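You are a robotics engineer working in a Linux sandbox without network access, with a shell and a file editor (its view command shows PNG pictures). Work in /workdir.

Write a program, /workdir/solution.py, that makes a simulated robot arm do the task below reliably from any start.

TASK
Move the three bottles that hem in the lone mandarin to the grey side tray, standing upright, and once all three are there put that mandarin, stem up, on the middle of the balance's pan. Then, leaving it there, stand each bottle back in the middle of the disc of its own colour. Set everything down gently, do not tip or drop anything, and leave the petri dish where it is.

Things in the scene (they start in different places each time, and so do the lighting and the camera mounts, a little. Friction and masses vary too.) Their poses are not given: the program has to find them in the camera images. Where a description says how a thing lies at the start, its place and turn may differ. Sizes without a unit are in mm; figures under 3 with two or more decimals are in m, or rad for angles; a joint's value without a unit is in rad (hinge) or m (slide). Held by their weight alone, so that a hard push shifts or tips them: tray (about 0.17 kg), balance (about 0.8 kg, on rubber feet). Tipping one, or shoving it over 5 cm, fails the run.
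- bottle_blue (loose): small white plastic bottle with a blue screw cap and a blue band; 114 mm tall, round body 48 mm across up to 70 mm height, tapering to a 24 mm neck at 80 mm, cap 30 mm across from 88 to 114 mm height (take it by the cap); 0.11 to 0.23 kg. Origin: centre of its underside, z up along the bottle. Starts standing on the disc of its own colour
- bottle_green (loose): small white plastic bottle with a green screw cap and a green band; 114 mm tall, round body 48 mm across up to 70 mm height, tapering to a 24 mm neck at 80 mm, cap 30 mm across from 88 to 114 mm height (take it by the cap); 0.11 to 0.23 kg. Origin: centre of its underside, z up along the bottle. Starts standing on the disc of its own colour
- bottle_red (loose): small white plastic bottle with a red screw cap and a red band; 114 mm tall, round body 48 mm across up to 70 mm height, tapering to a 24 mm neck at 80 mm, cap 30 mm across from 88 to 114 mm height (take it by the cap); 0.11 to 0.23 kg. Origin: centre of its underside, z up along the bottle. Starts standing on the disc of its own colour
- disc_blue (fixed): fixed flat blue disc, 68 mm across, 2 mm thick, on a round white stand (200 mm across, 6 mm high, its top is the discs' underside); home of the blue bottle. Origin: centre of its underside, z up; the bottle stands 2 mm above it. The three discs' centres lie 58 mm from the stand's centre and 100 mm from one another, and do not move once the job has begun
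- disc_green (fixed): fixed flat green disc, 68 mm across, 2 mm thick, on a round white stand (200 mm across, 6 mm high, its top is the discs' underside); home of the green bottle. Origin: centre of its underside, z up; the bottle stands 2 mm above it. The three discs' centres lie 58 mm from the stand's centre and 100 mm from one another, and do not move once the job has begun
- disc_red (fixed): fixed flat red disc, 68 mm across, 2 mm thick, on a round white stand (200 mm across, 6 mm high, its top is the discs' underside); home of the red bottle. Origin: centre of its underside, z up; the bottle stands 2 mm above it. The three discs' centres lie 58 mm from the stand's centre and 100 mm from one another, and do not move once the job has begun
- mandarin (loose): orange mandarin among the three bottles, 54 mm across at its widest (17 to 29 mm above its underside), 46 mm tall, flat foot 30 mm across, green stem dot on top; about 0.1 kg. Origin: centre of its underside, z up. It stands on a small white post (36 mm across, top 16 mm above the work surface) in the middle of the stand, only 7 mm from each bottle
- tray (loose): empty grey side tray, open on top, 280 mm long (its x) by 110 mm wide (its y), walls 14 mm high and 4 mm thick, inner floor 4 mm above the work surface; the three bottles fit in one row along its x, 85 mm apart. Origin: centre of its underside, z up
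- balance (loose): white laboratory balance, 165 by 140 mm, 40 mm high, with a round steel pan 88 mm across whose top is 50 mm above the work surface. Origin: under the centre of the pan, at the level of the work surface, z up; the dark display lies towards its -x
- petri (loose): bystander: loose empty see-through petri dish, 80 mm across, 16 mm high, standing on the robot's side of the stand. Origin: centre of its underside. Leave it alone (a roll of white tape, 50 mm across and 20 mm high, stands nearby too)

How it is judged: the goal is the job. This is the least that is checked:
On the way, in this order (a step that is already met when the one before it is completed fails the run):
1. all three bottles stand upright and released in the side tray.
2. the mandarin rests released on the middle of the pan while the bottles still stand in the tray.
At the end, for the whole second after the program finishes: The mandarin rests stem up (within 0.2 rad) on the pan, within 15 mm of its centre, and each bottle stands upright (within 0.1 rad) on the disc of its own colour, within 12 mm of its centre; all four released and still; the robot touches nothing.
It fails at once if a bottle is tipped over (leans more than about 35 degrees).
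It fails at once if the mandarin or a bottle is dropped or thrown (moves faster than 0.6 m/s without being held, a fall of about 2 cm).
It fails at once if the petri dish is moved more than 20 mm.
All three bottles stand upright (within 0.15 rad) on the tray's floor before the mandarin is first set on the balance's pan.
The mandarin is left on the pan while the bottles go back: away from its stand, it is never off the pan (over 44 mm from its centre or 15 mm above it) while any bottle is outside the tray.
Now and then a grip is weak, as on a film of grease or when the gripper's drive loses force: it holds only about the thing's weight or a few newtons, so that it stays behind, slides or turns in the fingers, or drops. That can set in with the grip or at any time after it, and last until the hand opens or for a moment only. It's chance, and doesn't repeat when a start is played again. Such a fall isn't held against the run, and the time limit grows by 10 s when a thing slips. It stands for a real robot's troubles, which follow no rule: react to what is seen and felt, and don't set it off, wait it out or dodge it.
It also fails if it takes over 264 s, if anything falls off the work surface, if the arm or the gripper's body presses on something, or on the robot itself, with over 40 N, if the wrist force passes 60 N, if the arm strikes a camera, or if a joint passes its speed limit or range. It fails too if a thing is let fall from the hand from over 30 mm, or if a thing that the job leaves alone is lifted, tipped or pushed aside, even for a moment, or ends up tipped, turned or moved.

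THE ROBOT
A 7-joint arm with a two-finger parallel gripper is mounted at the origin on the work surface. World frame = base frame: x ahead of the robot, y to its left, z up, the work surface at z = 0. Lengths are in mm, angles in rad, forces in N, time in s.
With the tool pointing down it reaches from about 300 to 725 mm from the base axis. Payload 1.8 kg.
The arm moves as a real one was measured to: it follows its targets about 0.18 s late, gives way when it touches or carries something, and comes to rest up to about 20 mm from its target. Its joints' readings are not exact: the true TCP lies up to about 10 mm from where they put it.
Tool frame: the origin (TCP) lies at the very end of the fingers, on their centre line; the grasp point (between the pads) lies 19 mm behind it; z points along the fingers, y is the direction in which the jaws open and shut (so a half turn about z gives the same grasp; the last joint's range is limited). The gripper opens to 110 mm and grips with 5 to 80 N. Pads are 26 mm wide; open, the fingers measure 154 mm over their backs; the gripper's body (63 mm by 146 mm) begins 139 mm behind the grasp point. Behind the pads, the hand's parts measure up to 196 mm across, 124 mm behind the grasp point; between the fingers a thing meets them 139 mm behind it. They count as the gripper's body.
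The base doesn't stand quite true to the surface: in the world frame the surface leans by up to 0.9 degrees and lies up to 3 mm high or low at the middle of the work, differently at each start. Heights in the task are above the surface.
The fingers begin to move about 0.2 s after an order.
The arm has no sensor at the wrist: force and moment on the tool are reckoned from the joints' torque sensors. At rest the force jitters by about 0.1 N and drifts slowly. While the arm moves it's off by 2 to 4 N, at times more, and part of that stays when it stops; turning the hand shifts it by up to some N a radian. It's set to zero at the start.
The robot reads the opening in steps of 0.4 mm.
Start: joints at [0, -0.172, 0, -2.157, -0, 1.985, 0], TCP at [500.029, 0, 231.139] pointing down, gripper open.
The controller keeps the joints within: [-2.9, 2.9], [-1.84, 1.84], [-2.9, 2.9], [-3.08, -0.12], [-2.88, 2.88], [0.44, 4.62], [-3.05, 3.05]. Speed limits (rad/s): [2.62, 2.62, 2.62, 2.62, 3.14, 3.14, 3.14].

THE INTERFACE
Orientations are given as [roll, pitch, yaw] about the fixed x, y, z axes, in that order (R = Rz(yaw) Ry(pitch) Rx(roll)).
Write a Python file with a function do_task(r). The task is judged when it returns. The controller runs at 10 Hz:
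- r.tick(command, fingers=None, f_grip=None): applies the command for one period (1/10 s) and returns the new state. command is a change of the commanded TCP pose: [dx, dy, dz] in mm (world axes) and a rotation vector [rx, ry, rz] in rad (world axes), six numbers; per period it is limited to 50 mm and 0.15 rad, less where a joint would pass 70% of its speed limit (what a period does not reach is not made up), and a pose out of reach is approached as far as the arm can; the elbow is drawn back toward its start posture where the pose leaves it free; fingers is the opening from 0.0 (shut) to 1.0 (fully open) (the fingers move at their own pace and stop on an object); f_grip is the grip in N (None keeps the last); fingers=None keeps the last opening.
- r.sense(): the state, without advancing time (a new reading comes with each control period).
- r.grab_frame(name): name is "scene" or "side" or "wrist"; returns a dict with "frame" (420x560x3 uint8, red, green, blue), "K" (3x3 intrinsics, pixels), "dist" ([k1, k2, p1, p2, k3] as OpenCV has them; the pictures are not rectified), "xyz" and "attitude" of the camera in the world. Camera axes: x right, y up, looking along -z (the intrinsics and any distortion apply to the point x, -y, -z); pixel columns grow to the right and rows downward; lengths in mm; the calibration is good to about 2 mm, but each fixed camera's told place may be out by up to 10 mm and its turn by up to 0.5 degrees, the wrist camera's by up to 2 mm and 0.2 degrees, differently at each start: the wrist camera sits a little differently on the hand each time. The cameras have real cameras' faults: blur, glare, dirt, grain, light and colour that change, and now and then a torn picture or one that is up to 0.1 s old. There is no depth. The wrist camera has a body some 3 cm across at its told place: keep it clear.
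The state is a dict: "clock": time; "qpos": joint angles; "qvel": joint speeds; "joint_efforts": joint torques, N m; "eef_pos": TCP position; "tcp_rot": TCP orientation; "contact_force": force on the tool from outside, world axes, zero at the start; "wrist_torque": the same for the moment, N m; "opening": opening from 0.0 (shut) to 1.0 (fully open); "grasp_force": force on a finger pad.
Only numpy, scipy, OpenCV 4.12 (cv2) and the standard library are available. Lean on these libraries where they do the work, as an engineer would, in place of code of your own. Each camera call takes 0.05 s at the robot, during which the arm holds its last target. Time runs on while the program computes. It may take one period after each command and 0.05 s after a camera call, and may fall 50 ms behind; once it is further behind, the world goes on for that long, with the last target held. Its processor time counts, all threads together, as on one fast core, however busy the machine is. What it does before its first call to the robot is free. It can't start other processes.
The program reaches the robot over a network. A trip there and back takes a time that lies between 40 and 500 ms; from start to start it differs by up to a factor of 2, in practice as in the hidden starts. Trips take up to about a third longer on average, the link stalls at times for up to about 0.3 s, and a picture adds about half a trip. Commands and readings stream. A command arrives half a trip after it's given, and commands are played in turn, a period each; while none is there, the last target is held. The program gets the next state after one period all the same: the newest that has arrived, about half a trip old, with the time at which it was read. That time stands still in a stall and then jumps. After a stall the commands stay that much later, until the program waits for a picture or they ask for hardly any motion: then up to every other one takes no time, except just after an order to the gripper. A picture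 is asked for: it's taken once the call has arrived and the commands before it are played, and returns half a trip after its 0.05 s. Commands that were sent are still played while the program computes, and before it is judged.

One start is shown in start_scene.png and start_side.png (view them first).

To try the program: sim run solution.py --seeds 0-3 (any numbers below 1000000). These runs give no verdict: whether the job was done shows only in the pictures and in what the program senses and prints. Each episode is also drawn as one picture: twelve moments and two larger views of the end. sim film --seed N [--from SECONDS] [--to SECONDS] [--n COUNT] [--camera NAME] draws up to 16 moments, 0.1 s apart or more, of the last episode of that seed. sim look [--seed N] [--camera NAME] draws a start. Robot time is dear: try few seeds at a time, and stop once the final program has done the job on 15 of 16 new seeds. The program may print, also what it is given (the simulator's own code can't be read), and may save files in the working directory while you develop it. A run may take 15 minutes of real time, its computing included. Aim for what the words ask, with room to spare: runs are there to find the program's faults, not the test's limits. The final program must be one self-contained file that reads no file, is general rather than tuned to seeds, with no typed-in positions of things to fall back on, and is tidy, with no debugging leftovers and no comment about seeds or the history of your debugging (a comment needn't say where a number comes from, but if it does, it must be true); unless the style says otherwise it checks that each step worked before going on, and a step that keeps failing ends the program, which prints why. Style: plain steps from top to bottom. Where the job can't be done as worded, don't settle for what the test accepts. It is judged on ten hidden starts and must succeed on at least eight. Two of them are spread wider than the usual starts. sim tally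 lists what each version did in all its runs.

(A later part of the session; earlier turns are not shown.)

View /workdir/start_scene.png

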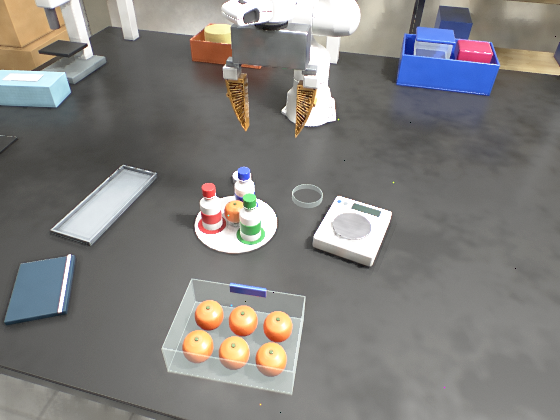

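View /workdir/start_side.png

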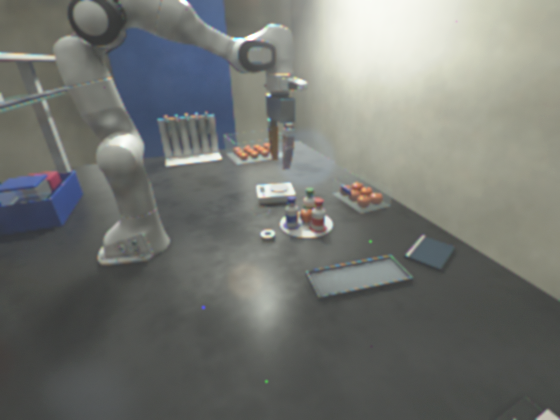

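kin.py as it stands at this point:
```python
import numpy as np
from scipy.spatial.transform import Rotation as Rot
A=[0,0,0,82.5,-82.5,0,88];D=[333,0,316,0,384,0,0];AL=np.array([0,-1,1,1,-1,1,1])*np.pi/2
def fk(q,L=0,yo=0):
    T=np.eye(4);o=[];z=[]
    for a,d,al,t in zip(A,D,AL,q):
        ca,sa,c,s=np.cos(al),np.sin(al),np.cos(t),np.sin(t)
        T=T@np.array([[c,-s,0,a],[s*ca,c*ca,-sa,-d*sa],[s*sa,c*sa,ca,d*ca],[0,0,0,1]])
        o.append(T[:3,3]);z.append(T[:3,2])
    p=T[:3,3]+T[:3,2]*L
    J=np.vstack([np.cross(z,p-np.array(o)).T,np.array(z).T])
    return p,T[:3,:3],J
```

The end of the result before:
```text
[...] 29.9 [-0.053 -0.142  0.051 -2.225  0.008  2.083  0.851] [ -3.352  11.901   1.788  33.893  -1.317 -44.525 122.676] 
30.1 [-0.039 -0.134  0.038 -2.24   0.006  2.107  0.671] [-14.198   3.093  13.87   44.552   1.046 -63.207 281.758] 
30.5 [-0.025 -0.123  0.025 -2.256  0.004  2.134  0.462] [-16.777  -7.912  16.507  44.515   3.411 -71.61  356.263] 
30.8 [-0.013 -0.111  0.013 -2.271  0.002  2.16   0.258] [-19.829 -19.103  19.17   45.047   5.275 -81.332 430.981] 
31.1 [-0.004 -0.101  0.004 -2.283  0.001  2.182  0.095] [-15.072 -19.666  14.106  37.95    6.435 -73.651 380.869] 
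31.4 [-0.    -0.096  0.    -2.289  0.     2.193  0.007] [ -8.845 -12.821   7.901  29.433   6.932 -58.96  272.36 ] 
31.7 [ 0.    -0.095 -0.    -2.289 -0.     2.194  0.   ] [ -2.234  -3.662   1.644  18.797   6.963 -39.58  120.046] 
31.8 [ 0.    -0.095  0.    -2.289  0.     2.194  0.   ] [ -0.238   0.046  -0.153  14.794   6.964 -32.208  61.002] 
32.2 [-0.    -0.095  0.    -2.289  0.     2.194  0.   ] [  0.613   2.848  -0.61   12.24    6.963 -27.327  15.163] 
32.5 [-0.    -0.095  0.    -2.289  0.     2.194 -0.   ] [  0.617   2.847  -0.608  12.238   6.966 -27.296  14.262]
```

```bash
cd /workdir; cat > probe2.py <<'E'
import numpy as np, pickle, time, os
def do_task(r):
    log=[];fr=[]
    s=r.sense()
    def grab(n):
        f=r.grab_frame(n); f['state']=r.sense(); f['name']=n; fr.append(f); return f
    f=grab('scene'); tag=int(f['xyz'][0]*1000)%100000
    rng=np.random.default_rng(tag)
    cmd=np.array([500.029,0,231.139]);
    def go(p,v=200,fingers=None,wait=10):
        p=np.array(p,float); p0=cmd.copy()
        n=int(np.linalg.norm(p-p0)/v*1.5*10)+3
        for i in range(1,n+1+wait):
            t=min(i/n,1); u=t*t*(3-2*t)
            q=p0+(p-p0)*u
            st=r.tick(list(q-cmd)+[0,0,0],fingers=fingers); cmd[:]=q
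            log.append((cmd.copy(),0,st))
    go([490,170,400],v=300); grab('wrist')
    go([490,-170,400],v=300); grab('wrist'); grab('scene')
    for y in (-280,0,280):
        c=np.array([rng.uniform(400,650),y+rng.uniform(-50,50),200])
        go(c,v=300,wait=8); grab('wrist')
        go(c-[0,0,60],v=50,wait=6)
        go(c-[0,0,20],v=50,wait=6)
        for k in range(2):
            d=rng.normal(size=3)*[1,1,0];d*=rng.uniform(15,50)/np.linalg.norm(d)
            go(cmd+d,v=40,wait=6)
        go(cmd-[0,0,40],v=40,wait=6); grab('wrist')
    pickle.dump((log,fr),open(f'data/p2_{tag}.pkl','wb'));print(tag)
E
sim run probe2.py --seeds 8,24,27
```

```text
seed 8: ran (55.97 s)
  peaks (forces smoothed over 0.04 s; joint_speed as a share of its limit): {'wrist_N': 1.41, 'joint_speed': 0.2}
  printed:
    6
seed 24: ran (52.61 s)
  peaks (forces smoothed over 0.04 s; joint_speed as a share of its limit): {'wrist_N': 1.4, 'joint_speed': 0.21}
  printed:
    67780
seed 27: ran (53.44 s)
  peaks (forces smoothed over 0.04 s; joint_speed as a share of its limit): {'wrist_N': 1.38, 'joint_speed': 0.25}
  printed:
    73766
seed 8 drawn, picture: /workdir/pics/film_5_8.png
seed 24 drawn, picture: /workdir/pics/film_5_24.png
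seed 27 drawn, picture: /workdir/pics/film_5_27.png
3 run
```

```bash
cd /workdir; cat > id2.py <<'E'
from kin import *
import pickle,glob
from scipy.optimize import least_squares
np.set_printoptions(precision=3,suppress=True,linewidth=200)
runs=[]
for fn in sorted(glob.glob('data/p2*')):
    log,fr=pickle.load(open(fn,'rb'))
    c=np.array([l[0] for l in log]);t=np.array([l[2]['clock'] for l in log])
    q=np.array([l[2]['qpos'] for l in log]);x=np.array([l[2]['eef_pos'] for l in log])
    rv=np.array([(Rot.from_euler('xyz',l[2]['tcp_rot'])*Rot.from_euler('xyz',[np.pi,0,0]).inv()).as_rotvec() for l in log])
    J=np.array([fk(k,348.3)[2] for k in q]);J[:,:3]/=1000
    s=np.zeros(7);S=[]
    for i in range(len(q)):
        s=np.clip(s+(q[i]-q[max(i-1,0)])/0.0007,-1,1);S.append(s)
    v=np.linalg.norm(np.gradient(x,axis=0),axis=1)*10
    vc=np.linalg.norm(np.gradient(c,axis=0),axis=1)*10
    ok=(v<45)&(v>10)&(np.convolve(vc>70,np.ones(20))[:len(vc)]==0)
    runs.append((c,t,q,x,rv,J,np.array(S),ok))
    if len(runs)==1:
        for i in range(85,215): print(i,round(t[i],1),c[i],x[i]-c[i],rv[i]*1000,np.round(S[i],1))
def res(p,full=False):
    out=[]
    kx,kr=np.exp(p[:2]);kq=np.array([40,30,50,25,35,25,10.]);f=p[2:9];b=p[9:12]
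    for k,(c,t,q,x,rv,J,S,ok) in enumerate(runs):
        i=np.arange(len(t))
        cd=np.array([np.interp(i-p[12+k],i,c[:,a]) for a in range(3)]).T
        K=np.einsum('nai,a,naj->nij',J,np.array([kx]*3+[kr]*3),J)+np.diag(kq)
        e=np.einsum('nai,ni->na',J,np.linalg.solve(K,(-f*S)[...,None])[...,0])*1000
        m=np.c_[x-cd-b,rv*1000]
        out.append(((m if full else m-e)*[1,1,1,.2,.2,.1])[ok])
    return np.vstack(out).ravel()
p0=np.r_[np.log([750,15]),np.ones(7)*.5,0,0,-1,5,5,5]
r=least_squares(res,p0,loss='soft_l1');p=r.x;print(np.exp(p[:2]),p[2:])
print(res(p).reshape(-1,6).std(0),res(p,True).reshape(-1,6).std(0))
E
python3 id2.py
```

```text
85 12.6 [ 534.541 -295.673  176.385] [-5.965  1.71  17.054] [ 3.279 21.993 -9.621] [-1.   1.   1.  -0.7  1.   1.  -1. ]
86 12.8 [ 534.541 -295.673  172.141] [-5.566  1.682 21.33 ] [ 3.487 20.756 -9.505] [-1.   1.   1.  -0.7  1.   1.  -1. ]
87 12.8 [ 534.541 -295.673  167.859] [-5.087  1.581 25.494] [ 3.52  19.486 -9.397] [-1.   1.   1.  -0.7  1.   1.  -1. ]
88 13.0 [ 534.541 -295.673  163.615] [-4.314  1.283 28.532] [ 3.386 18.099 -9.304] [-1.  1.  1. -1.  1.  1. -1.]
89 13.0 [ 534.541 -295.673  159.488] [-3.904  1.111 31.001] [ 3.346 17.532 -9.253] [-1.  1.  1. -1.  1.  1. -1.]
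90 13.2 [ 534.541 -295.673  155.556] [-3.458  0.95  29.922] [ 3.669 17.39  -9.157] [-1.  1.  1. -1.  1.  1. -1.]
91 13.2 [ 534.541 -295.673  151.895] [-3.329  0.924 29.864] [ 4.005 17.636 -9.102] [-1.  1.  1. -1.  1.  1. -1.]
92 13.3 [ 534.541 -295.673  148.584] [-3.229  0.927 28.99 ] [ 4.363 17.885 -9.027] [-1.  1.  1. -1.  1.  1. -1.]
93 13.4 [ 534.541 -295.673  145.701] [-3.153  0.94  27.761] [ 4.662 17.994 -8.966] [-1.  1.  1. -1.  1.  1. -1.]
94 13.5 [ 534.541 -295.673  143.324] [-3.1    0.962 26.501] [ 4.887 17.981 -8.917] [-1.  1.  1. -1.  1.  1. -1.]
95 13.6 [ 534.541 -295.673  141.529] [-3.061  1.005 23.69 ] [ 5.146 17.88  -8.862] [-1.  1.  1. -1.  1.  1. -1.]
96 13.8 [ 534.541 -295.673  140.395] [-3.047  1.074 19.325] [ 5.461 17.747 -8.809] [-1.  1.  1. -1.  1.  1. -1.]
97 13.8 [ 534.541 -295.673  140.   ] [-3.046  1.137 15.769] [ 5.717 17.685 -8.76 ] [-1.  1.  1. -1.  1.  1. -1.]
98 14.0 [ 534.541 -295.673  140.   ] [-3.049  1.21  11.752] [ 6.021 17.657 -8.711] [-1.  1.  1. -1.  1.  1. -1.]
99 14.0 [ 534.541 -295.673  140.   ] [-3.052  1.246 10.022] [ 6.174 17.657 -8.693] [-1.  1.  1. -1.  1.  1. -1.]
100 14.1 [ 534.541 -295.673  140.   ] [-3.054  1.339  6.145] [ 6.586 17.66  -8.642] [-1.  1.  1. -1.  1.  1. -1.]
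101 14.2 [ 534.541 -295.673  140.   ] [-3.055  1.412  3.782] [ 6.916 17.659 -8.615] [-1.  1.  1. -1.  1.  1. -1.]
102 14.3 [ 534.541 -295.673  140.   ] [-3.053  1.488  2.048] [ 7.242 17.652 -8.587] [-1.  1.  1. -1.  1.  1. -1.]
103 14.5 [ 534.541 -295.673  140.   ] [-3.055  1.636  0.067] [ 7.893 17.628 -8.544] [-1.  1.  1. -1.  1.  1. -1.]
104 14.6 [ 534.541 -295.673  140.51 ] [-3.039  1.741 -0.907] [ 8.338 17.524 -8.517] [-1.  1.  1. -1.  1.  1. -1.]
105 14.6 [ 534.541 -295.673  141.944] [-2.995  1.804 -2.373] [ 8.623 17.336 -8.494] [-1.  1.  1. -1.  1.  1. -1.]
106 14.7 [ 534.541 -295.673  144.16 ] [-2.929  1.85  -4.593] [ 8.868 17.097 -8.474] [-1.  1.  1. -1.  1.  1. -1.]
107 14.8 [ 534.541 -295.673  147.016] [-2.847  1.953 -7.464] [ 9.37  16.768 -8.448] [-1.  1.  1. -1.  1.  1. -1.]
108 14.9 [ 534.541 -295.673  150.37 ] [ -2.806   2.021 -10.826] [ 9.665 16.605 -8.421] [-1.  1.  1. -1.  1.  1. -1.]
109 15.0 [ 534.541 -295.673  154.08 ] [ -2.779   2.064 -14.543] [ 9.866 16.494 -8.407] [-1.  1.  1. -1.  1.  1. -1.]
110 15.1 [ 534.541 -295.673  158.003] [ -2.717   2.176 -18.48 ] [10.367 16.234 -8.372] [-1.  1.  1. -1.  1.  1. -1.]
111 15.2 [ 534.541 -295.673  161.997] [ -2.686   2.241 -22.485] [10.638 16.108 -8.347] [-1.  1.  1. -1.  1.  1. -1.]
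112 15.3 [ 534.541 -295.673  165.92 ] [ -2.664   2.288 -26.416] [10.845 16.012 -8.334] [-1.  1.  1. -1.  1.  1. -1.]
113 15.5 [ 534.541 -295.673  169.63 ] [ -2.613   2.388 -30.138] [11.283 15.795 -8.295] [-1.  1.  1. -1.  1.  1. -1.]
114 15.5 [ 534.541 -295.673  172.984] [ -2.586   2.434 -33.488] [11.457 15.692 -8.274] [-1.  1.  1. -1.  1.  1. -1.]
115 15.6 [ 534.541 -295.673  175.84 ] [ -2.252   2.363 -35.726] [11.211 14.551 -8.209] [-1.  -0.1  1.  -0.4  1.   1.  -1. ]
116 15.7 [ 534.541 -295.673  178.056] [ -1.778   2.165 -37.086] [10.606 13.071 -8.165] [-1.  -1.   1.   0.6  1.   1.  -1. ]
117 15.9 [ 534.541 -295.673  179.49 ] [  1.011   0.866 -33.199] [ 6.512  4.148 -7.999] [-1. -1.  1.  1.  1.  1. -1.]
118 15.9 [ 534.541 -295.673  180.   ] [  2.664   0.077 -30.297] [ 3.873 -1.439 -7.91 ] [-1. -1.  1.  1.  1.  1. -1.]
119 16.0 [ 534.541 -295.673  180.   ] [  4.092  -0.604 -27.193] [ 1.529 -6.407 -7.837] [-1.  -1.   1.   1.   1.   0.9 -1. ]
120 16.1 [ 534.541 -295.673  180.   ] [  5.041  -0.996 -23.591] [ 0.046 -9.958 -7.745] [-1. -1.  1.  1.  1. -1. -1.]
121 16.2 [ 534.541 -295.673  180.   ] [  5.271  -0.98  -19.618] [ -0.095 -11.187  -7.643] [-1. -1.  1.  1.  1. -1. -1.]
122 16.3 [ 534.541 -295.673  180.   ] [  5.309  -0.917 -17.082] [  0.049 -11.555  -7.592] [-1. -1.  1.  1.  1. -1. -1.]
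123 16.4 [ 534.541 -295.673  180.   ] [  5.406  -0.837 -12.894] [  0.31  -12.159  -7.509] [-1. -1.  1.  1.  1. -1. -1.]
124 16.6 [ 534.541 -295.673  180.   ] [  5.511  -0.818 -10.792] [  0.44  -12.596  -7.464] [-1. -1.  1.  1.  1. -1. -1.]
125 16.6 [ 534.019 -295.701  180.   ] [  6.086  -0.789 -10.195] [  0.49  -12.782  -7.455] [-1. -1.  1.  1.  1. -1. -1.]
126 16.7 [ 532.577 -295.779  180.   ] [ 7.602 -0.704 -9.825] [  0.602 -12.97   -7.431] [-1. -1.  1.  1.  1. -1. -1.]
127 16.8 [ 530.399 -295.897  180.   ] [ 9.756 -0.529 -9.841] [  0.812 -12.917  -7.414] [-1. -1.  1.  1.  1. -1. -1.]
128 16.9 [ 527.668 -296.044  180.   ] [12.481 -0.314 -9.854] [  1.057 -12.926  -7.38 ] [-1. -1.  1.  1.  1. -1. -1.]
129 17.1 [ 524.569 -296.212  180.   ] [15.598 -0.103 -9.859] [  1.225 -12.996  -7.357] [-1. -1.  1.  1.  1. -1. -1.]
130 17.2 [ 521.286 -296.389  180.   ] [18.897  0.104 -9.859] [  1.355 -13.064  -7.337] [-1. -1.  1.  1.  1. -1. -1.]
131 17.2 [ 518.003 -296.567  180.   ] [22.183  0.296 -9.864] [  1.466 -13.106  -7.349] [-1. -1.  1.  1.  1. -1. -1.]
132 17.4 [ 514.904 -296.734  180.   ] [25.163  0.35  -9.878] [  1.644 -13.043  -7.633] [-1. -1.  1.  1.  1. -1. -1.]
133 17.4 [ 512.173 -296.882  180.   ] [27.691  0.276 -9.887] [  1.777 -12.892  -8.124] [-1. -1.  1.  1.  1. -1. -1.]
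134 17.5 [ 509.995 -296.999  180.   ] [29.228 -0.278 -9.715] [  2.021 -12.498  -9.586] [-1. -1.  1.  1.  1. -1. -1.]
135 17.6 [ 508.553 -297.077  180.   ] [30.093 -0.788 -9.395] [  2.175 -12.264 -10.883] [-1. -1.  1.  1.  1. -1. -1.]
136 17.8 [ 508.031 -297.105  180.   ] [28.906 -2.372 -8.128] [  2.383 -12.087 -14.549] [-1.  -1.   1.   0.1  1.  -1.  -1. ]
137 17.8 [ 508.031 -297.105  180.   ] [27.335 -3.091 -7.609] [  2.48  -12.113 -16.54 ] [-1. -1.  1. -1.  1. -1. -1.]
138 17.9 [ 508.031 -297.105  180.   ] [25.741 -3.338 -7.44 ] [  2.879 -11.595 -17.31 ] [-1. -1.  1. -1.  1. -1. -1.]
139 18.0 [ 508.031 -297.105  180.   ] [21.231 -3.396 -7.287] [  4.333  -9.562 -18.07 ] [-1. -1.  1. -1.  1. -1. -1.]
140 18.2 [ 508.031 -297.105  180.   ] [16.641 -3.131 -7.064] [  5.825  -7.543 -18.32 ] [-1. -1.  1. -1.  1. -1. -1.]
141 18.2 [ 508.031 -297.105  180.   ] [13.921 -2.882 -6.832] [  6.653  -6.485 -18.406] [-1. -1.  1. -1.  1. -1. -1.]
142 18.3 [ 508.031 -297.105  180.   ] [11.942 -2.639 -6.612] [  7.23   -5.773 -18.473] [-1. -1.  1. -1.  1. -1. -1.]
143 18.4 [ 508.175 -296.776  180.   ] [10.117 -2.652 -6.372] [  7.705  -5.224 -18.547] [-1. -1.  1. -1.  1. -1. -1.]
144 18.5 [ 508.585 -295.838  180.   ] [ 8.99  -3.33  -6.262] [  7.926  -4.967 -18.583] [-1. -1.  1. -1.  1. -1. -1.]
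145 18.6 [ 509.23  -294.361  180.   ] [ 8.081 -4.646 -6.304] [  8.078  -4.745 -18.583] [-1. -1.  1. -1.  1. -1. -1.]
146 18.8 [ 510.078 -292.417  180.   ] [ 7.141 -6.519 -6.417] [  8.197  -4.53  -18.551] [-1. -1.  1. -1.  1. -1. -1.]
147 18.8 [ 511.099 -290.079  180.   ] [ 6.096 -8.808 -6.463] [  8.247  -4.444 -18.474] [-1.  -1.   1.  -1.   0.9 -1.  -1. ]
148 18.9 [ 512.262 -287.418  180.   ] [  4.942 -11.429  -6.477] [  8.282  -4.429 -18.365] [-1.  -1.   1.  -1.   0.8 -1.  -1. ]
149 19.0 [ 513.533 -284.506  180.   ] [  3.687 -14.307  -6.481] [  8.316  -4.44  -18.256] [-1.  -1.   1.  -1.   0.7 -1.  -1. ]
150 19.2 [ 514.883 -281.414  180.   ] [  2.439 -17.209  -6.489] [  8.41   -4.472 -17.905] [-1.  -1.   1.  -1.   0.7 -1.  -1. ]
151 19.2 [ 516.281 -278.215  180.   ] [  1.275 -19.949  -6.518] [  8.567  -4.484 -17.085] [-1.  -1.   1.  -1.   0.7 -1.  -1. ]
152 19.3 [ 517.693 -274.98   180.   ] [  0.369 -22.142  -6.592] [  8.915  -4.481 -15.227] [-1.  -1.   1.  -1.   0.7 -1.  -1. ]
153 19.5 [ 519.09 -271.78  180.  ] [ -0.115 -23.324  -6.684] [  9.57   -4.513 -11.699] [-1.  -1.   1.  -1.   0.7 -1.  -1. ]
154 19.6 [ 520.44  -268.689  180.   ] [ -0.594 -24.356  -6.722] [10.206 -4.586 -8.141] [-1.  -1.   1.  -1.   0.7 -1.  -1. ]
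155 19.7 [ 521.712 -265.777  180.   ] [ -0.913 -24.927  -6.718] [10.896 -4.712 -4.118] [-1.  -1.   1.  -1.   0.7 -1.  -1. ]
156 19.7 [ 522.874 -263.116  180.   ] [ -1.239 -25.487  -6.694] [11.495 -4.844 -0.518] [-1.  -1.   1.  -1.   0.7 -1.  -1. ]
157 19.8 [ 523.895 -260.777  180.   ] [ -1.304 -25.384  -6.659] [12.185 -4.998  3.655] [-1.  -1.   1.  -1.   0.7 -1.  -1. ]
158 20.0 [ 524.744 -258.834  180.   ] [ -0.821 -23.877  -6.62 ] [13.157 -5.19   9.519] [-1.  -1.   1.  -1.   0.7 -1.  -1. ]
159 20.1 [ 525.389 -257.357  180.   ] [ -0.346 -22.486  -6.594] [13.856 -5.28  12.299] [ 0.1 -1.   1.  -1.   0.7 -1.   1. ]
160 20.2 [ 525.799 -256.418  180.   ] [  0.397 -20.573  -6.577] [14.351 -5.263 13.24 ] [ 1.  -1.   1.  -1.   0.7 -1.   1. ]
161 20.2 [ 525.943 -256.089  180.   ] [  1.634 -17.581  -6.558] [14.807 -5.205 13.695] [ 1.  -1.   1.  -1.   0.7 -1.   1. ]
162 20.4 [ 525.943 -256.089  180.   ] [  3.134 -14.015  -6.536] [15.236 -5.139 13.957] [ 1.  -1.   1.  -1.   0.7 -1.   1. ]
163 20.4 [ 525.943 -256.089  180.   ] [  4.187 -11.486  -6.524] [15.524 -5.074 14.071] [ 1.  -1.   1.  -1.   0.7 -1.   1. ]
164 20.5 [ 525.943 -256.089  180.   ] [ 5.282 -8.834 -6.509] [15.802 -5.    14.137] [ 1.  -1.   1.  -1.   0.7 -1.   1. ]
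165 20.6 [ 525.943 -256.089  180.   ] [ 5.755 -7.688 -6.498] [15.909 -4.973 14.143] [ 1.  -1.   1.  -1.   0.7 -1.   1. ]
166 20.7 [ 525.943 -256.089  180.   ] [ 6.848 -4.989 -6.481] [16.137 -4.87  14.145] [ 1.  -1.   1.  -1.   0.7 -1.   1. ]
167 20.8 [ 525.943 -256.089  180.   ] [ 7.295 -3.858 -6.472] [16.194 -4.806 14.149] [ 1.  -1.   1.  -1.   0.7 -1.   1. ]
168 20.9 [ 525.943 -256.089  179.643] [ 7.514 -3.28  -6.11 ] [16.208 -4.762 14.179] [ 1.  -1.   1.  -1.   0.7 -1.   1. ]
169 21.0 [ 525.943 -256.089  178.628] [ 7.55  -3.146 -5.095] [16.217 -4.742 14.184] [ 1.  -1.   1.  -1.   0.7 -1.   1. ]
170 21.1 [ 525.943 -256.089  177.037] [ 7.544 -3.143 -3.508] [16.222 -4.734 14.181] [ 1.  -1.   1.  -1.   0.7 -1.   1. ]
171 21.2 [ 525.943 -256.089  174.952] [ 7.543 -3.139 -1.425] [16.224 -4.73  14.188] [ 1.  -1.   1.  -1.   0.7 -1.   1. ]
172 21.3 [ 525.943 -256.089  172.455] [ 7.54  -3.141  1.07 ] [16.225 -4.726 14.184] [ 1.  -1.   1.  -1.   0.7 -1.   1. ]
173 21.4 [ 525.943 -256.089  169.63 ] [ 7.542 -3.138  3.895] [16.226 -4.726 14.188] [ 1.  -1.   1.  -1.   0.7 -1.   1. ]
174 21.6 [ 525.943 -256.089  166.557] [ 7.529 -3.119  6.949] [16.245 -4.687 14.208] [ 1.  -1.   1.  -1.   0.7 -1.   1. ]
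175 21.6 [ 525.943 -256.089  163.32 ] [ 7.469 -3.071 10.109] [16.318 -4.54  14.234] [ 1.  -1.   1.  -1.   0.7 -1.   1. ]
176 21.7 [ 525.943 -256.089  160.   ] [ 7.274 -2.936 13.192] [16.547 -4.084 14.29 ] [ 1.  -1.   1.  -1.   0.7 -1.   1. ]
177 21.9 [ 525.943 -256.089  156.68 ] [ 6.107 -2.259 15.161] [17.865 -1.474 14.379] [ 1.  -1.   1.  -1.   0.7 -1.   1. ]
178 22.0 [ 525.943 -256.089  153.443] [ 5.013 -1.671 17.158] [19.075  0.925 14.394] [ 1.  -1.   1.  -1.   0.7 -1.   1. ]
179 22.0 [ 525.943 -256.089  150.37 ] [ 3.647 -0.966 18.704] [20.569  3.889 14.386] [ 1.  -1.   1.  -1.   0.7 -1.   1. ]
180 22.1 [ 525.943 -256.089  147.545] [ 2.811 -0.537 20.601] [21.48   5.695 14.378] [ 1.  -1.   1.  -1.   0.7 -1.   1. ]
181 22.2 [ 525.943 -256.089  145.048] [ 0.314  0.723 19.82 ] [23.933 10.603 14.328] [ 1.  -1.   1.  -1.   0.7  1.   1. ]
182 22.3 [ 525.943 -256.089  142.963] [-0.375  1.073 19.735] [24.011 10.847 14.282] [ 1.  -1.   1.  -1.   0.7  1.   1. ]
183 22.4 [ 525.943 -256.089  141.372] [-1.028  1.414 18.514] [23.701 10.382 14.244] [ 1.  -1.   1.  -1.   0.7  1.   1. ]
184 22.6 [ 525.943 -256.089  140.357] [-1.698  1.772 16.63 ] [23.347  9.843 14.217] [ 1.  -1.   1.  -1.   0.7  1.   1. ]
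185 22.7 [ 525.943 -256.089  140.   ] [-2.239  2.074 14.29 ] [23.081  9.443 14.206] [ 1.  -0.4  1.  -1.   0.7  1.   1. ]
186 22.8 [ 525.943 -256.089  140.   ] [-2.54   2.254 11.73 ] [22.922  9.215 14.192] [ 1.   1.   1.  -1.   0.7  1.   1. ]
187 22.9 [ 525.943 -256.089  140.   ] [-2.7    2.374  8.633] [22.873  9.176 14.18 ] [ 1.   1.   1.  -1.   0.7  1.   1. ]
188 23.0 [ 525.943 -256.089  140.   ] [-2.743  2.43   5.901] [22.929  9.319 14.168] [ 1.   1.   1.  -1.   0.7  1.   1. ]
189 23.1 [ 525.943 -256.089  140.   ] [-2.746  2.467  3.509] [23.038  9.548 14.163] [ 1.   1.   1.  -1.   0.7  1.   1. ]
190 23.1 [ 525.943 -256.089  140.   ] [-2.737  2.492  1.906] [23.133  9.744 14.172] [ 1.   1.   1.  -1.   0.7  1.   1. ]
191 23.2 [ 525.943 -256.089  140.   ] [-2.734  2.532  0.465] [23.252  9.981 14.201] [ 1.   1.   1.  -1.   0.7  1.   1. ]
192 24.2 [ 524.951 -253.652  140.481] [-1.608  0.273 -0.732] [23.256  9.997 14.558] [ 1.   1.   1.  -1.   0.7  1.   1. ]
193 24.3 [ 522.119 -246.694  141.854] [ 1.224 -6.686 -2.104] [23.255  9.995 14.555] [ 1.   1.   1.  -1.   0.7  1.   1. ]
194 24.4 [ 517.664 -235.748  144.015] [  5.678 -17.63   -4.266] [23.256 10.    14.56 ] [ 1.   1.   1.  -1.   0.7  1.   1. ]
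195 24.5 [ 511.801 -221.345  146.858] [ 11.542 -32.033  -7.108] [23.255  9.996 14.559] [ 1.   1.   1.  -1.   0.7  1.   1. ]
196 24.6 [ 504.749 -204.017  150.278] [ 18.595 -49.361 -10.528] [23.253  9.995 14.561] [ 1.   1.   1.  -1.   0.7  1.   1. ]
197 24.7 [ 496.722 -184.297  154.171] [ 26.633 -69.043 -14.426] [23.26  10.009 14.512] [ 1.   1.   1.  -1.   0.7  1.   1. ]
198 24.8 [ 487.938 -162.715  158.431] [ 35.455 -89.952 -18.925] [23.48  10.506 14.133] [ 1.   1.   1.  -1.   0.7  1.   1. ]
199 24.9 [ 478.613 -139.803  162.954] [  44.789 -110.243  -24.57 ] [24.322 12.418 13.385] [ 1.   0.8  1.  -1.   0.7  1.   1. ]
200 25.0 [ 468.962 -116.094  167.634] [  53.723 -128.109  -30.71 ] [25.441 15.36  12.516] [ 1.  -1.   1.  -1.   0.7  1.   1. ]
201 25.1 [459.204 -92.119 172.366] [  61.104 -141.718  -35.586] [26.746 18.643 11.913] [ 1.  -1.   1.  -1.   0.7  1.   1. ]
202 25.2 [449.554 -68.409 177.046] [  66.732 -150.365  -38.176] [27.839 21.417 11.981] [ 1.  -1.   1.  -1.   0.7  1.   1. ]
203 25.3 [440.229 -45.498 181.569] [  70.659 -154.635  -38.583] [27.448 22.677 12.743] [ 1.  -1.   1.  -1.   0.7  1.   1. ]
204 25.4 [431.445 -23.916 185.829] [  73.337 -157.044  -38.021] [25.34  22.63  13.951] [ 1.  -1.   1.  -1.   0.7  1.   1. ]
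205 25.5 [423.418  -4.195 189.722] [  72.867 -152.653  -35.839] [20.568 21.61  15.891] [ 1.  -1.   1.  -1.   0.7  1.   1. ]
206 25.6 [416.365  13.133 193.142] [  71.288 -147.502  -33.836] [13.959 19.749 18.384] [ 1.  -1.   1.  -1.   0.7  1.   1. ]
207 25.7 [410.503  27.536 195.985] [  70.832 -147.009  -33.001] [ 8.187 17.562 20.511] [ 1.  -1.   1.  -1.   0.7  1.   1. ]
208 25.8 [406.048  38.482 198.146] [  65.837 -134.793  -30.308] [ 2.595 12.689 20.852] [ 1. -1.  1. -1.  1.  1.  1.]
209 25.9 [403.216  45.439 199.519] [  60.346 -117.627  -27.486] [ 0.879  6.66  20.759] [ 1.  -1.   1.  -1.   1.  -0.3  1. ]
210 26.0 [402.224  47.877 200.   ] [  54.039 -100.427  -24.57 ] [ 0.37   4.732 21.13 ] [ 1. -1.  1. -1.  1. -1.  1.]
211 26.1 [402.224  47.877 200.   ] [ 45.467 -79.234 -20.504] [-0.318  4.138 21.756] [ 1. -1.  1. -1.  1. -1.  1.]
212 26.1 [402.224  47.877 200.   ] [ 45.467 -79.234 -20.504] [-0.318  4.138 21.756] [ 1. -1.  1. -1.  1. -1.  1.]
213 26.3 [402.224  47.877 200.   ] [ 26.718 -37.158 -11.04 ] [-3.241  1.205 22.607] [ 1. -1.  1. -1.  1. -1.  1.]
214 26.4 [402.224  47.877 200.   ] [ 21.4   -26.154  -8.384] [-4.312 -0.335 22.618] [ 1. -1.  1. -1.  1. -1.  1.]
[353.285   8.818] [-0.292  0.5   -0.118  0.302  0.37   0.879  0.274 -0.393  0.362 -4.268  8.026  6.828  6.243]
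[2.974 1.88  1.736 1.578 1.265 0.678] [4.554 2.395 2.782 1.935 2.389 1.225]
```

```bash
cd /workdir; cat > id3.py <<'E'
from kin import *
import pickle,glob
np.set_printoptions(precision=1,suppress=True,linewidth=220)
for fn in sorted(glob.glob('data/p2*'))[1:]:
    log,fr=pickle.load(open(fn,'rb'))
    c=np.array([l[0] for l in log]);q=np.array([l[2]['qpos'] for l in log]);x=np.array([l[2]['eef_pos'] for l in log])
    rv=np.array([(Rot.from_euler('xyz',l[2]['tcp_rot'])*Rot.from_euler('xyz',[np.pi,0,0]).inv()).as_rotvec() for l in log])
    last=0
    for i in range(1,len(c)-3):
        if np.all(c[i]==c[i-1]) and np.any(c[i+1]!=c[i]) :
            j=i+2 if log[i+2][2]['clock']-log[i][2]['clock']<.4 else i
            J=fk(q[j],348.3)[2];e=np.r_[x[j]-c[i],rv[j]]
            dq=np.linalg.solve(np.delete(J,2,1),e)
            print(c[i],'e',e[:3],e[3:]*1000,'dq(1,2,4,5,6,7)',dq*1000,'moved',np.delete(q[j]-q[last],2)*1000+[(q[j]-q[last])[2]*1000,0,0,0,0,0]);last=j
E
python3 id3.py
```

```text
[490. 170. 400.] e [ 3.2 -2.6 -5.9] [ -2.8 -16.9  18.8] dq(1,2,4,5,6,7) [ -2.7 -15.3 -36.2  -5.4  36.3 -21.9] moved [ 319.8   47.6  469.9    9.6 -404.3  300.1]
[ 490. -170.  400.] e [-1.5  2.6 -5.2] [  3.4  -4.6 -13.4] dq(1,2,4,5,6,7) [  2.6 -15.1 -30.7   1.6  19.3  16.7] moved [-634.6   -0.9    5.5  -30.1  -17.  -600.1]
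[ 631.6 -258.4  200. ] e [-8.9  0.6 -6.1] [ -6.8  21.2 -12.7] dq(1,2,4,5,6,7) [  3.3  -6.6 -22.3 -15.6  -1.3  20. ] moved [-91.4 535.6 191.9  50.6 318.5 -94.3]
[ 631.6 -258.4  140. ] e [-2.   3.2 -0.9] [13.7 13.9 -9.3] dq(1,2,4,5,6,7) [ -0.5  10.5  17.8   8.4 -25.4   5.8] moved [ 10.2  51.6 -59.7  -1.6 112.    0. ]
[ 631.6 -258.4  180. ] e [  6.5   0.  -10. ] [  3.4 -14.3  -4.7] dq(1,2,4,5,6,7) [-0.2 13.1 -8.6  9.8 33.5  0.4] moved [  2.4 -24.7  35.5  -7.1 -30.   -0. ]
[ 638.4 -274.4  180. ] e [ 1.3  2.4 -5.3] [  1.5 -14.9 -17.6] dq(1,2,4,5,6,7) [  1.  -12.2 -35.7   7.5  36.8  15.3] moved [-16.7  19.8  42.4  -2.1 -21.3  -2.6]
[ 648.1 -262.3  180. ] e [ 0.7  1.  -5. ] [  8.7 -17.7   0.9] dq(1,2,4,5,6,7) [ -4.9 -12.5 -35.5  16.1  35.9 -11.9] moved [19.9 15.2 24.6 -1.6 -9.4 -0. ]
[ 648.1 -262.3  140. ] e [-2.5  2.  -0.9] [19.9 11.2  0.3] dq(1,2,4,5,6,7) [ -5.   11.2  19.2  15.1 -26.1 -11. ] moved [  0.   47.6 -10.7  -0.3  27.3  -0. ]
[554.1   8.5 200. ] e [ 1.4  2.1 -3.4] [10.7 20.8 18.1] dq(1,2,4,5,6,7) [ -1.   27.4  29.5   7.9 -23.2 -22.6] moved [ 405.1 -483.1 -541.1  -10.8   54.9  390.6]
[554.1   8.5 140. ] e [-3.5  0.7  0.2] [ 9.6 18.3 15.1] dq(1,2,4,5,6,7) [ -3.5   6.3  12.8  10.9 -24.8 -24.7] moved [  -2.1   38.5 -103.2    0.   144.4    0. ]
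[554.1   8.5 180. ] e [ 5.   0.4 -9.4] [  7.1 -11.4  15.5] dq(1,2,4,5,6,7) [ -3.   13.6 -11.1   8.   36.  -22.9] moved [  0.1 -35.6  30.5  -0.  -36.3   0. ]
[527.9 -12.  180. ] e [ 9.   3.9 -5.8] [  5.7  -1.8 -15.2] dq(1,2,4,5,6,7) [ 4.5 30.3 20.5  6.7 11.5 16.2] moved [-30.8 -59.2 -60.7   0.   -8.1  -0. ]
[556.   0. 180.] e [-1.4 -1.3 -4.6] [  5.7 -11.7  -2.5] dq(1,2,4,5,6,7) [ -5.5 -10.5 -28.1   7.   29.3  -6.7] moved [12.6 40.8 50.7 -0.  -0.   0. ]
[556.   0. 140.] e [-3.5 -1.1  0.3] [ 6.  18.3 -2.3] dq(1,2,4,5,6,7) [ -5.    6.2  13.    6.8 -25.2  -6.5] moved [  0.5  59.1 -13.4   0.   42.5   0. ]
[576.3 279.6 200. ] e [-1.   2.9 -5.1] [19.4 -8.1 16.3] dq(1,2,4,5,6,7) [ -3.4 -12.1 -34.2  16.8  38.  -25.6] moved [ 469.8  183.   383.2  -33.1 -168.9  460.1]
[576.3 279.6 140. ] e [-1.7 -3.4 -0.5] [-12.3  13.5  12.6] dq(1,2,4,5,6,7) [ -0.8   8.7  15.4  -6.3 -24.3 -10.7] moved [ -8.4  64.6 -41.1   0.   74.6   0. ]
[576.3 279.6 180. ] e [ 6.7 -0.4 -9.7] [ -3.6 -15.8   9.7] dq(1,2,4,5,6,7) [ -0.4  12.9  -9.8 -12.1  35.3  -4.4] moved [ -1.5 -29.4  31.6   3.8 -30.5  -0. ]
[587.6 300.4 180. ] e [ 1.8 -2.9 -5.1] [ -0.5 -17.4  22.7] dq(1,2,4,5,6,7) [ -1.8 -11.7 -34.3  -8.8  38.  -20.2] moved [ 20.3  38.   67.    2.3 -26.2   5.5]
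[581.6 286.1 180. ] e [11.1  2.6 -5.8] [ -5.6 -16.7   8.7] dq(1,2,4,5,6,7) [  2.   26.7  21.1 -14.2  18.   -0.8] moved [-14.4   0.1  -0.9   1.4  -1.7   0. ]
[490. 170. 400.] e [ 3.1 -2.4 -5.7] [ -2.2 -16.8  18.8] dq(1,2,4,5,6,7) [ -2.8 -15.4 -35.6  -4.9  35.8 -22. ] moved [ 320.2   47.6  470.4    9.7 -404.9  300.4]
[ 490. -170.  400.] e [-1.5  2.5 -5.1] [  2.6  -4.6 -13.6] dq(1,2,4,5,6,7) [  2.8 -15.2 -30.6   0.8  19.4  17.1] moved [-635.1   -1.     5.   -30.4  -16.4 -600.5]
[ 438.4 -230.1  200. ] e [ 0.1  1.5 -5.1] [ 16.2  23.2 -17.2] dq(1,2,4,5,6,7) [ -0.9  30.4  25.2  10.6 -23.2  10.7] moved [-162.   -12.6 -523.2   -0.   478.2 -148.2]
[ 438.4 -230.1  140. ] e [-4.5 -0.   0.6] [ -0.7  21.7 -11.5] dq(1,2,4,5,6,7) [  1.8   5.   11.6 -12.  -25.9  20.2] moved [  -3.7   43.5 -102.8    0.   153.7   -8.3]
[ 438.4 -230.1  180. ] e [ 2.7 -4.3 -9.3] [-15.1  -3.  -11.5] dq(1,2,4,5,6,7) [  1.5  14.6 -11.7 -14.4  35.5  21.3] moved [  0.2 -38.4  32.8  -0.  -42.7  -0.8]
[ 431.9 -271.7  180. ] e [-0.7 -0.9 -4.8] [-19.5  -7.6 -10.6] dq(1,2,4,5,6,7) [  4.9 -10.4 -29.1 -16.3  35.   24.7] moved [-75.1  19.8  32.6   0.   -5.7 -76.3]
[ 451.8 -277.6  180. ] e [-1.6 -2.4 -5. ] [-19.   -7.6  -5.8] dq(1,2,4,5,6,7) [  1.3 -10.  -29.5 -15.5  35.7  15.7] moved [ 6.4 59.1 67.7  4.  -8.9 -0.9]
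[ 451.8 -277.6  140. ] e [-5.  -0.7  0.2] [-1.1 23.7 -6.1] dq(1,2,4,5,6,7) [  1.2   6.4  12.9 -15.5 -26.3  16.1] moved [ -0.6  61.4 -12.6   0.8  37.8   0. ]
[426.8   3.  200. ] e [ 8.3 -2.4 -3.9] [-3.9 -5.8 19.7] dq(1,2,4,5,6,7) [ -1.4  24.7  10.2  -9.   20.2 -15.9] moved [ 538.9 -368.2 -240.    98.   -96.3  450.9]
[426.8   3.  140. ] e [-4.1  1.4  1.3] [11.5 17.1 13.6] dq(1,2,4,5,6,7) [ -4.6   1.9   9.5  12.8 -25.2 -25.6] moved [ 11.9  57.9 -97.6 -36.3 126.8  39.3]
[426.8   3.  180. ] e [ 4.1  1.5 -8.8] [11.  -9.9 14.6] dq(1,2,4,5,6,7) [ -3.4  14.1 -13.4  13.5  37.  -26. ] moved [  0.  -39.9  37.9 -13.9 -51.2  10.5]
[378.2  10.8 180. ] e [ 8.5  1.4 -4.2] [ 9.6 -4.5 14.2] dq(1,2,4,5,6,7) [ -3.9  29.   10.7  10.6  22.7 -23.6] moved [  21.5 -145.1 -111.4   -3.   -38.9   23.3]
[407.5  28.1 180. ] e [-6.1 -0.5 -3.6] [11.1  2.9 13.7] dq(1,2,4,5,6,7) [ -8.4 -13.6 -20.7  13.6   4.4 -29.5] moved [36.2 58.9 51.9 -1.1 -0.  38.1]
[407.5  28.1 140. ] e [-4.4  0.8  1.8] [ 9.2 17.4 13.6] dq(1,2,4,5,6,7) [ -4.5   0.5   9.3  11.8 -26.  -24.9] moved [  5.2  67.4 -32.9  -3.5  85.7   6.2]
[419.7 281.5 200. ] e [-0.1  1.6 -5.1] [ 15.3 -12.   16.8] dq(1,2,4,5,6,7) [ -0.7 -10.6 -29.5  11.6  37.3 -24.5] moved [ 517.5  211.3  353.1   23.9 -102.8  504.5]
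[419.7 281.5 140. ] e [-4.2 -0.4  0.7] [ 0.7 21.7 15.2] dq(1,2,4,5,6,7) [ -3.1   4.5  11.2  14.2 -24.8 -26.4] moved [  5.5  84.7 -47.8 -25.7  92.7  19.7]
[419.7 281.5 180. ] e [ 2.7  4.4 -9.2] [16.2 -2.5 16.2] dq(1,2,4,5,6,7) [ -2.4  13.8 -12.   14.4  36.5 -26.9] moved [  0.3 -37.8  32.4  -1.8 -41.5   1.2]
[438.3 250.6 180. ] e [ 1.6  7.3 -9.1] [ 11.3  -5.7 -14.8] dq(1,2,4,5,6,7) [  7.1  15.1 -10.4   8.3  36.2  17.2] moved [-60.5   0.   -0.  -13.7  -0.4 -21.7]
[425.5 239.1 180. ] e [ 5.9  9.7 -5.6] [  9.   -2.  -14.9] dq(1,2,4,5,6,7) [ 7.1 29.6 16.   8.4 19.9 17.3] moved [ -7.2 -34.8 -28.2  -0.4 -10.9  -6.9]
```

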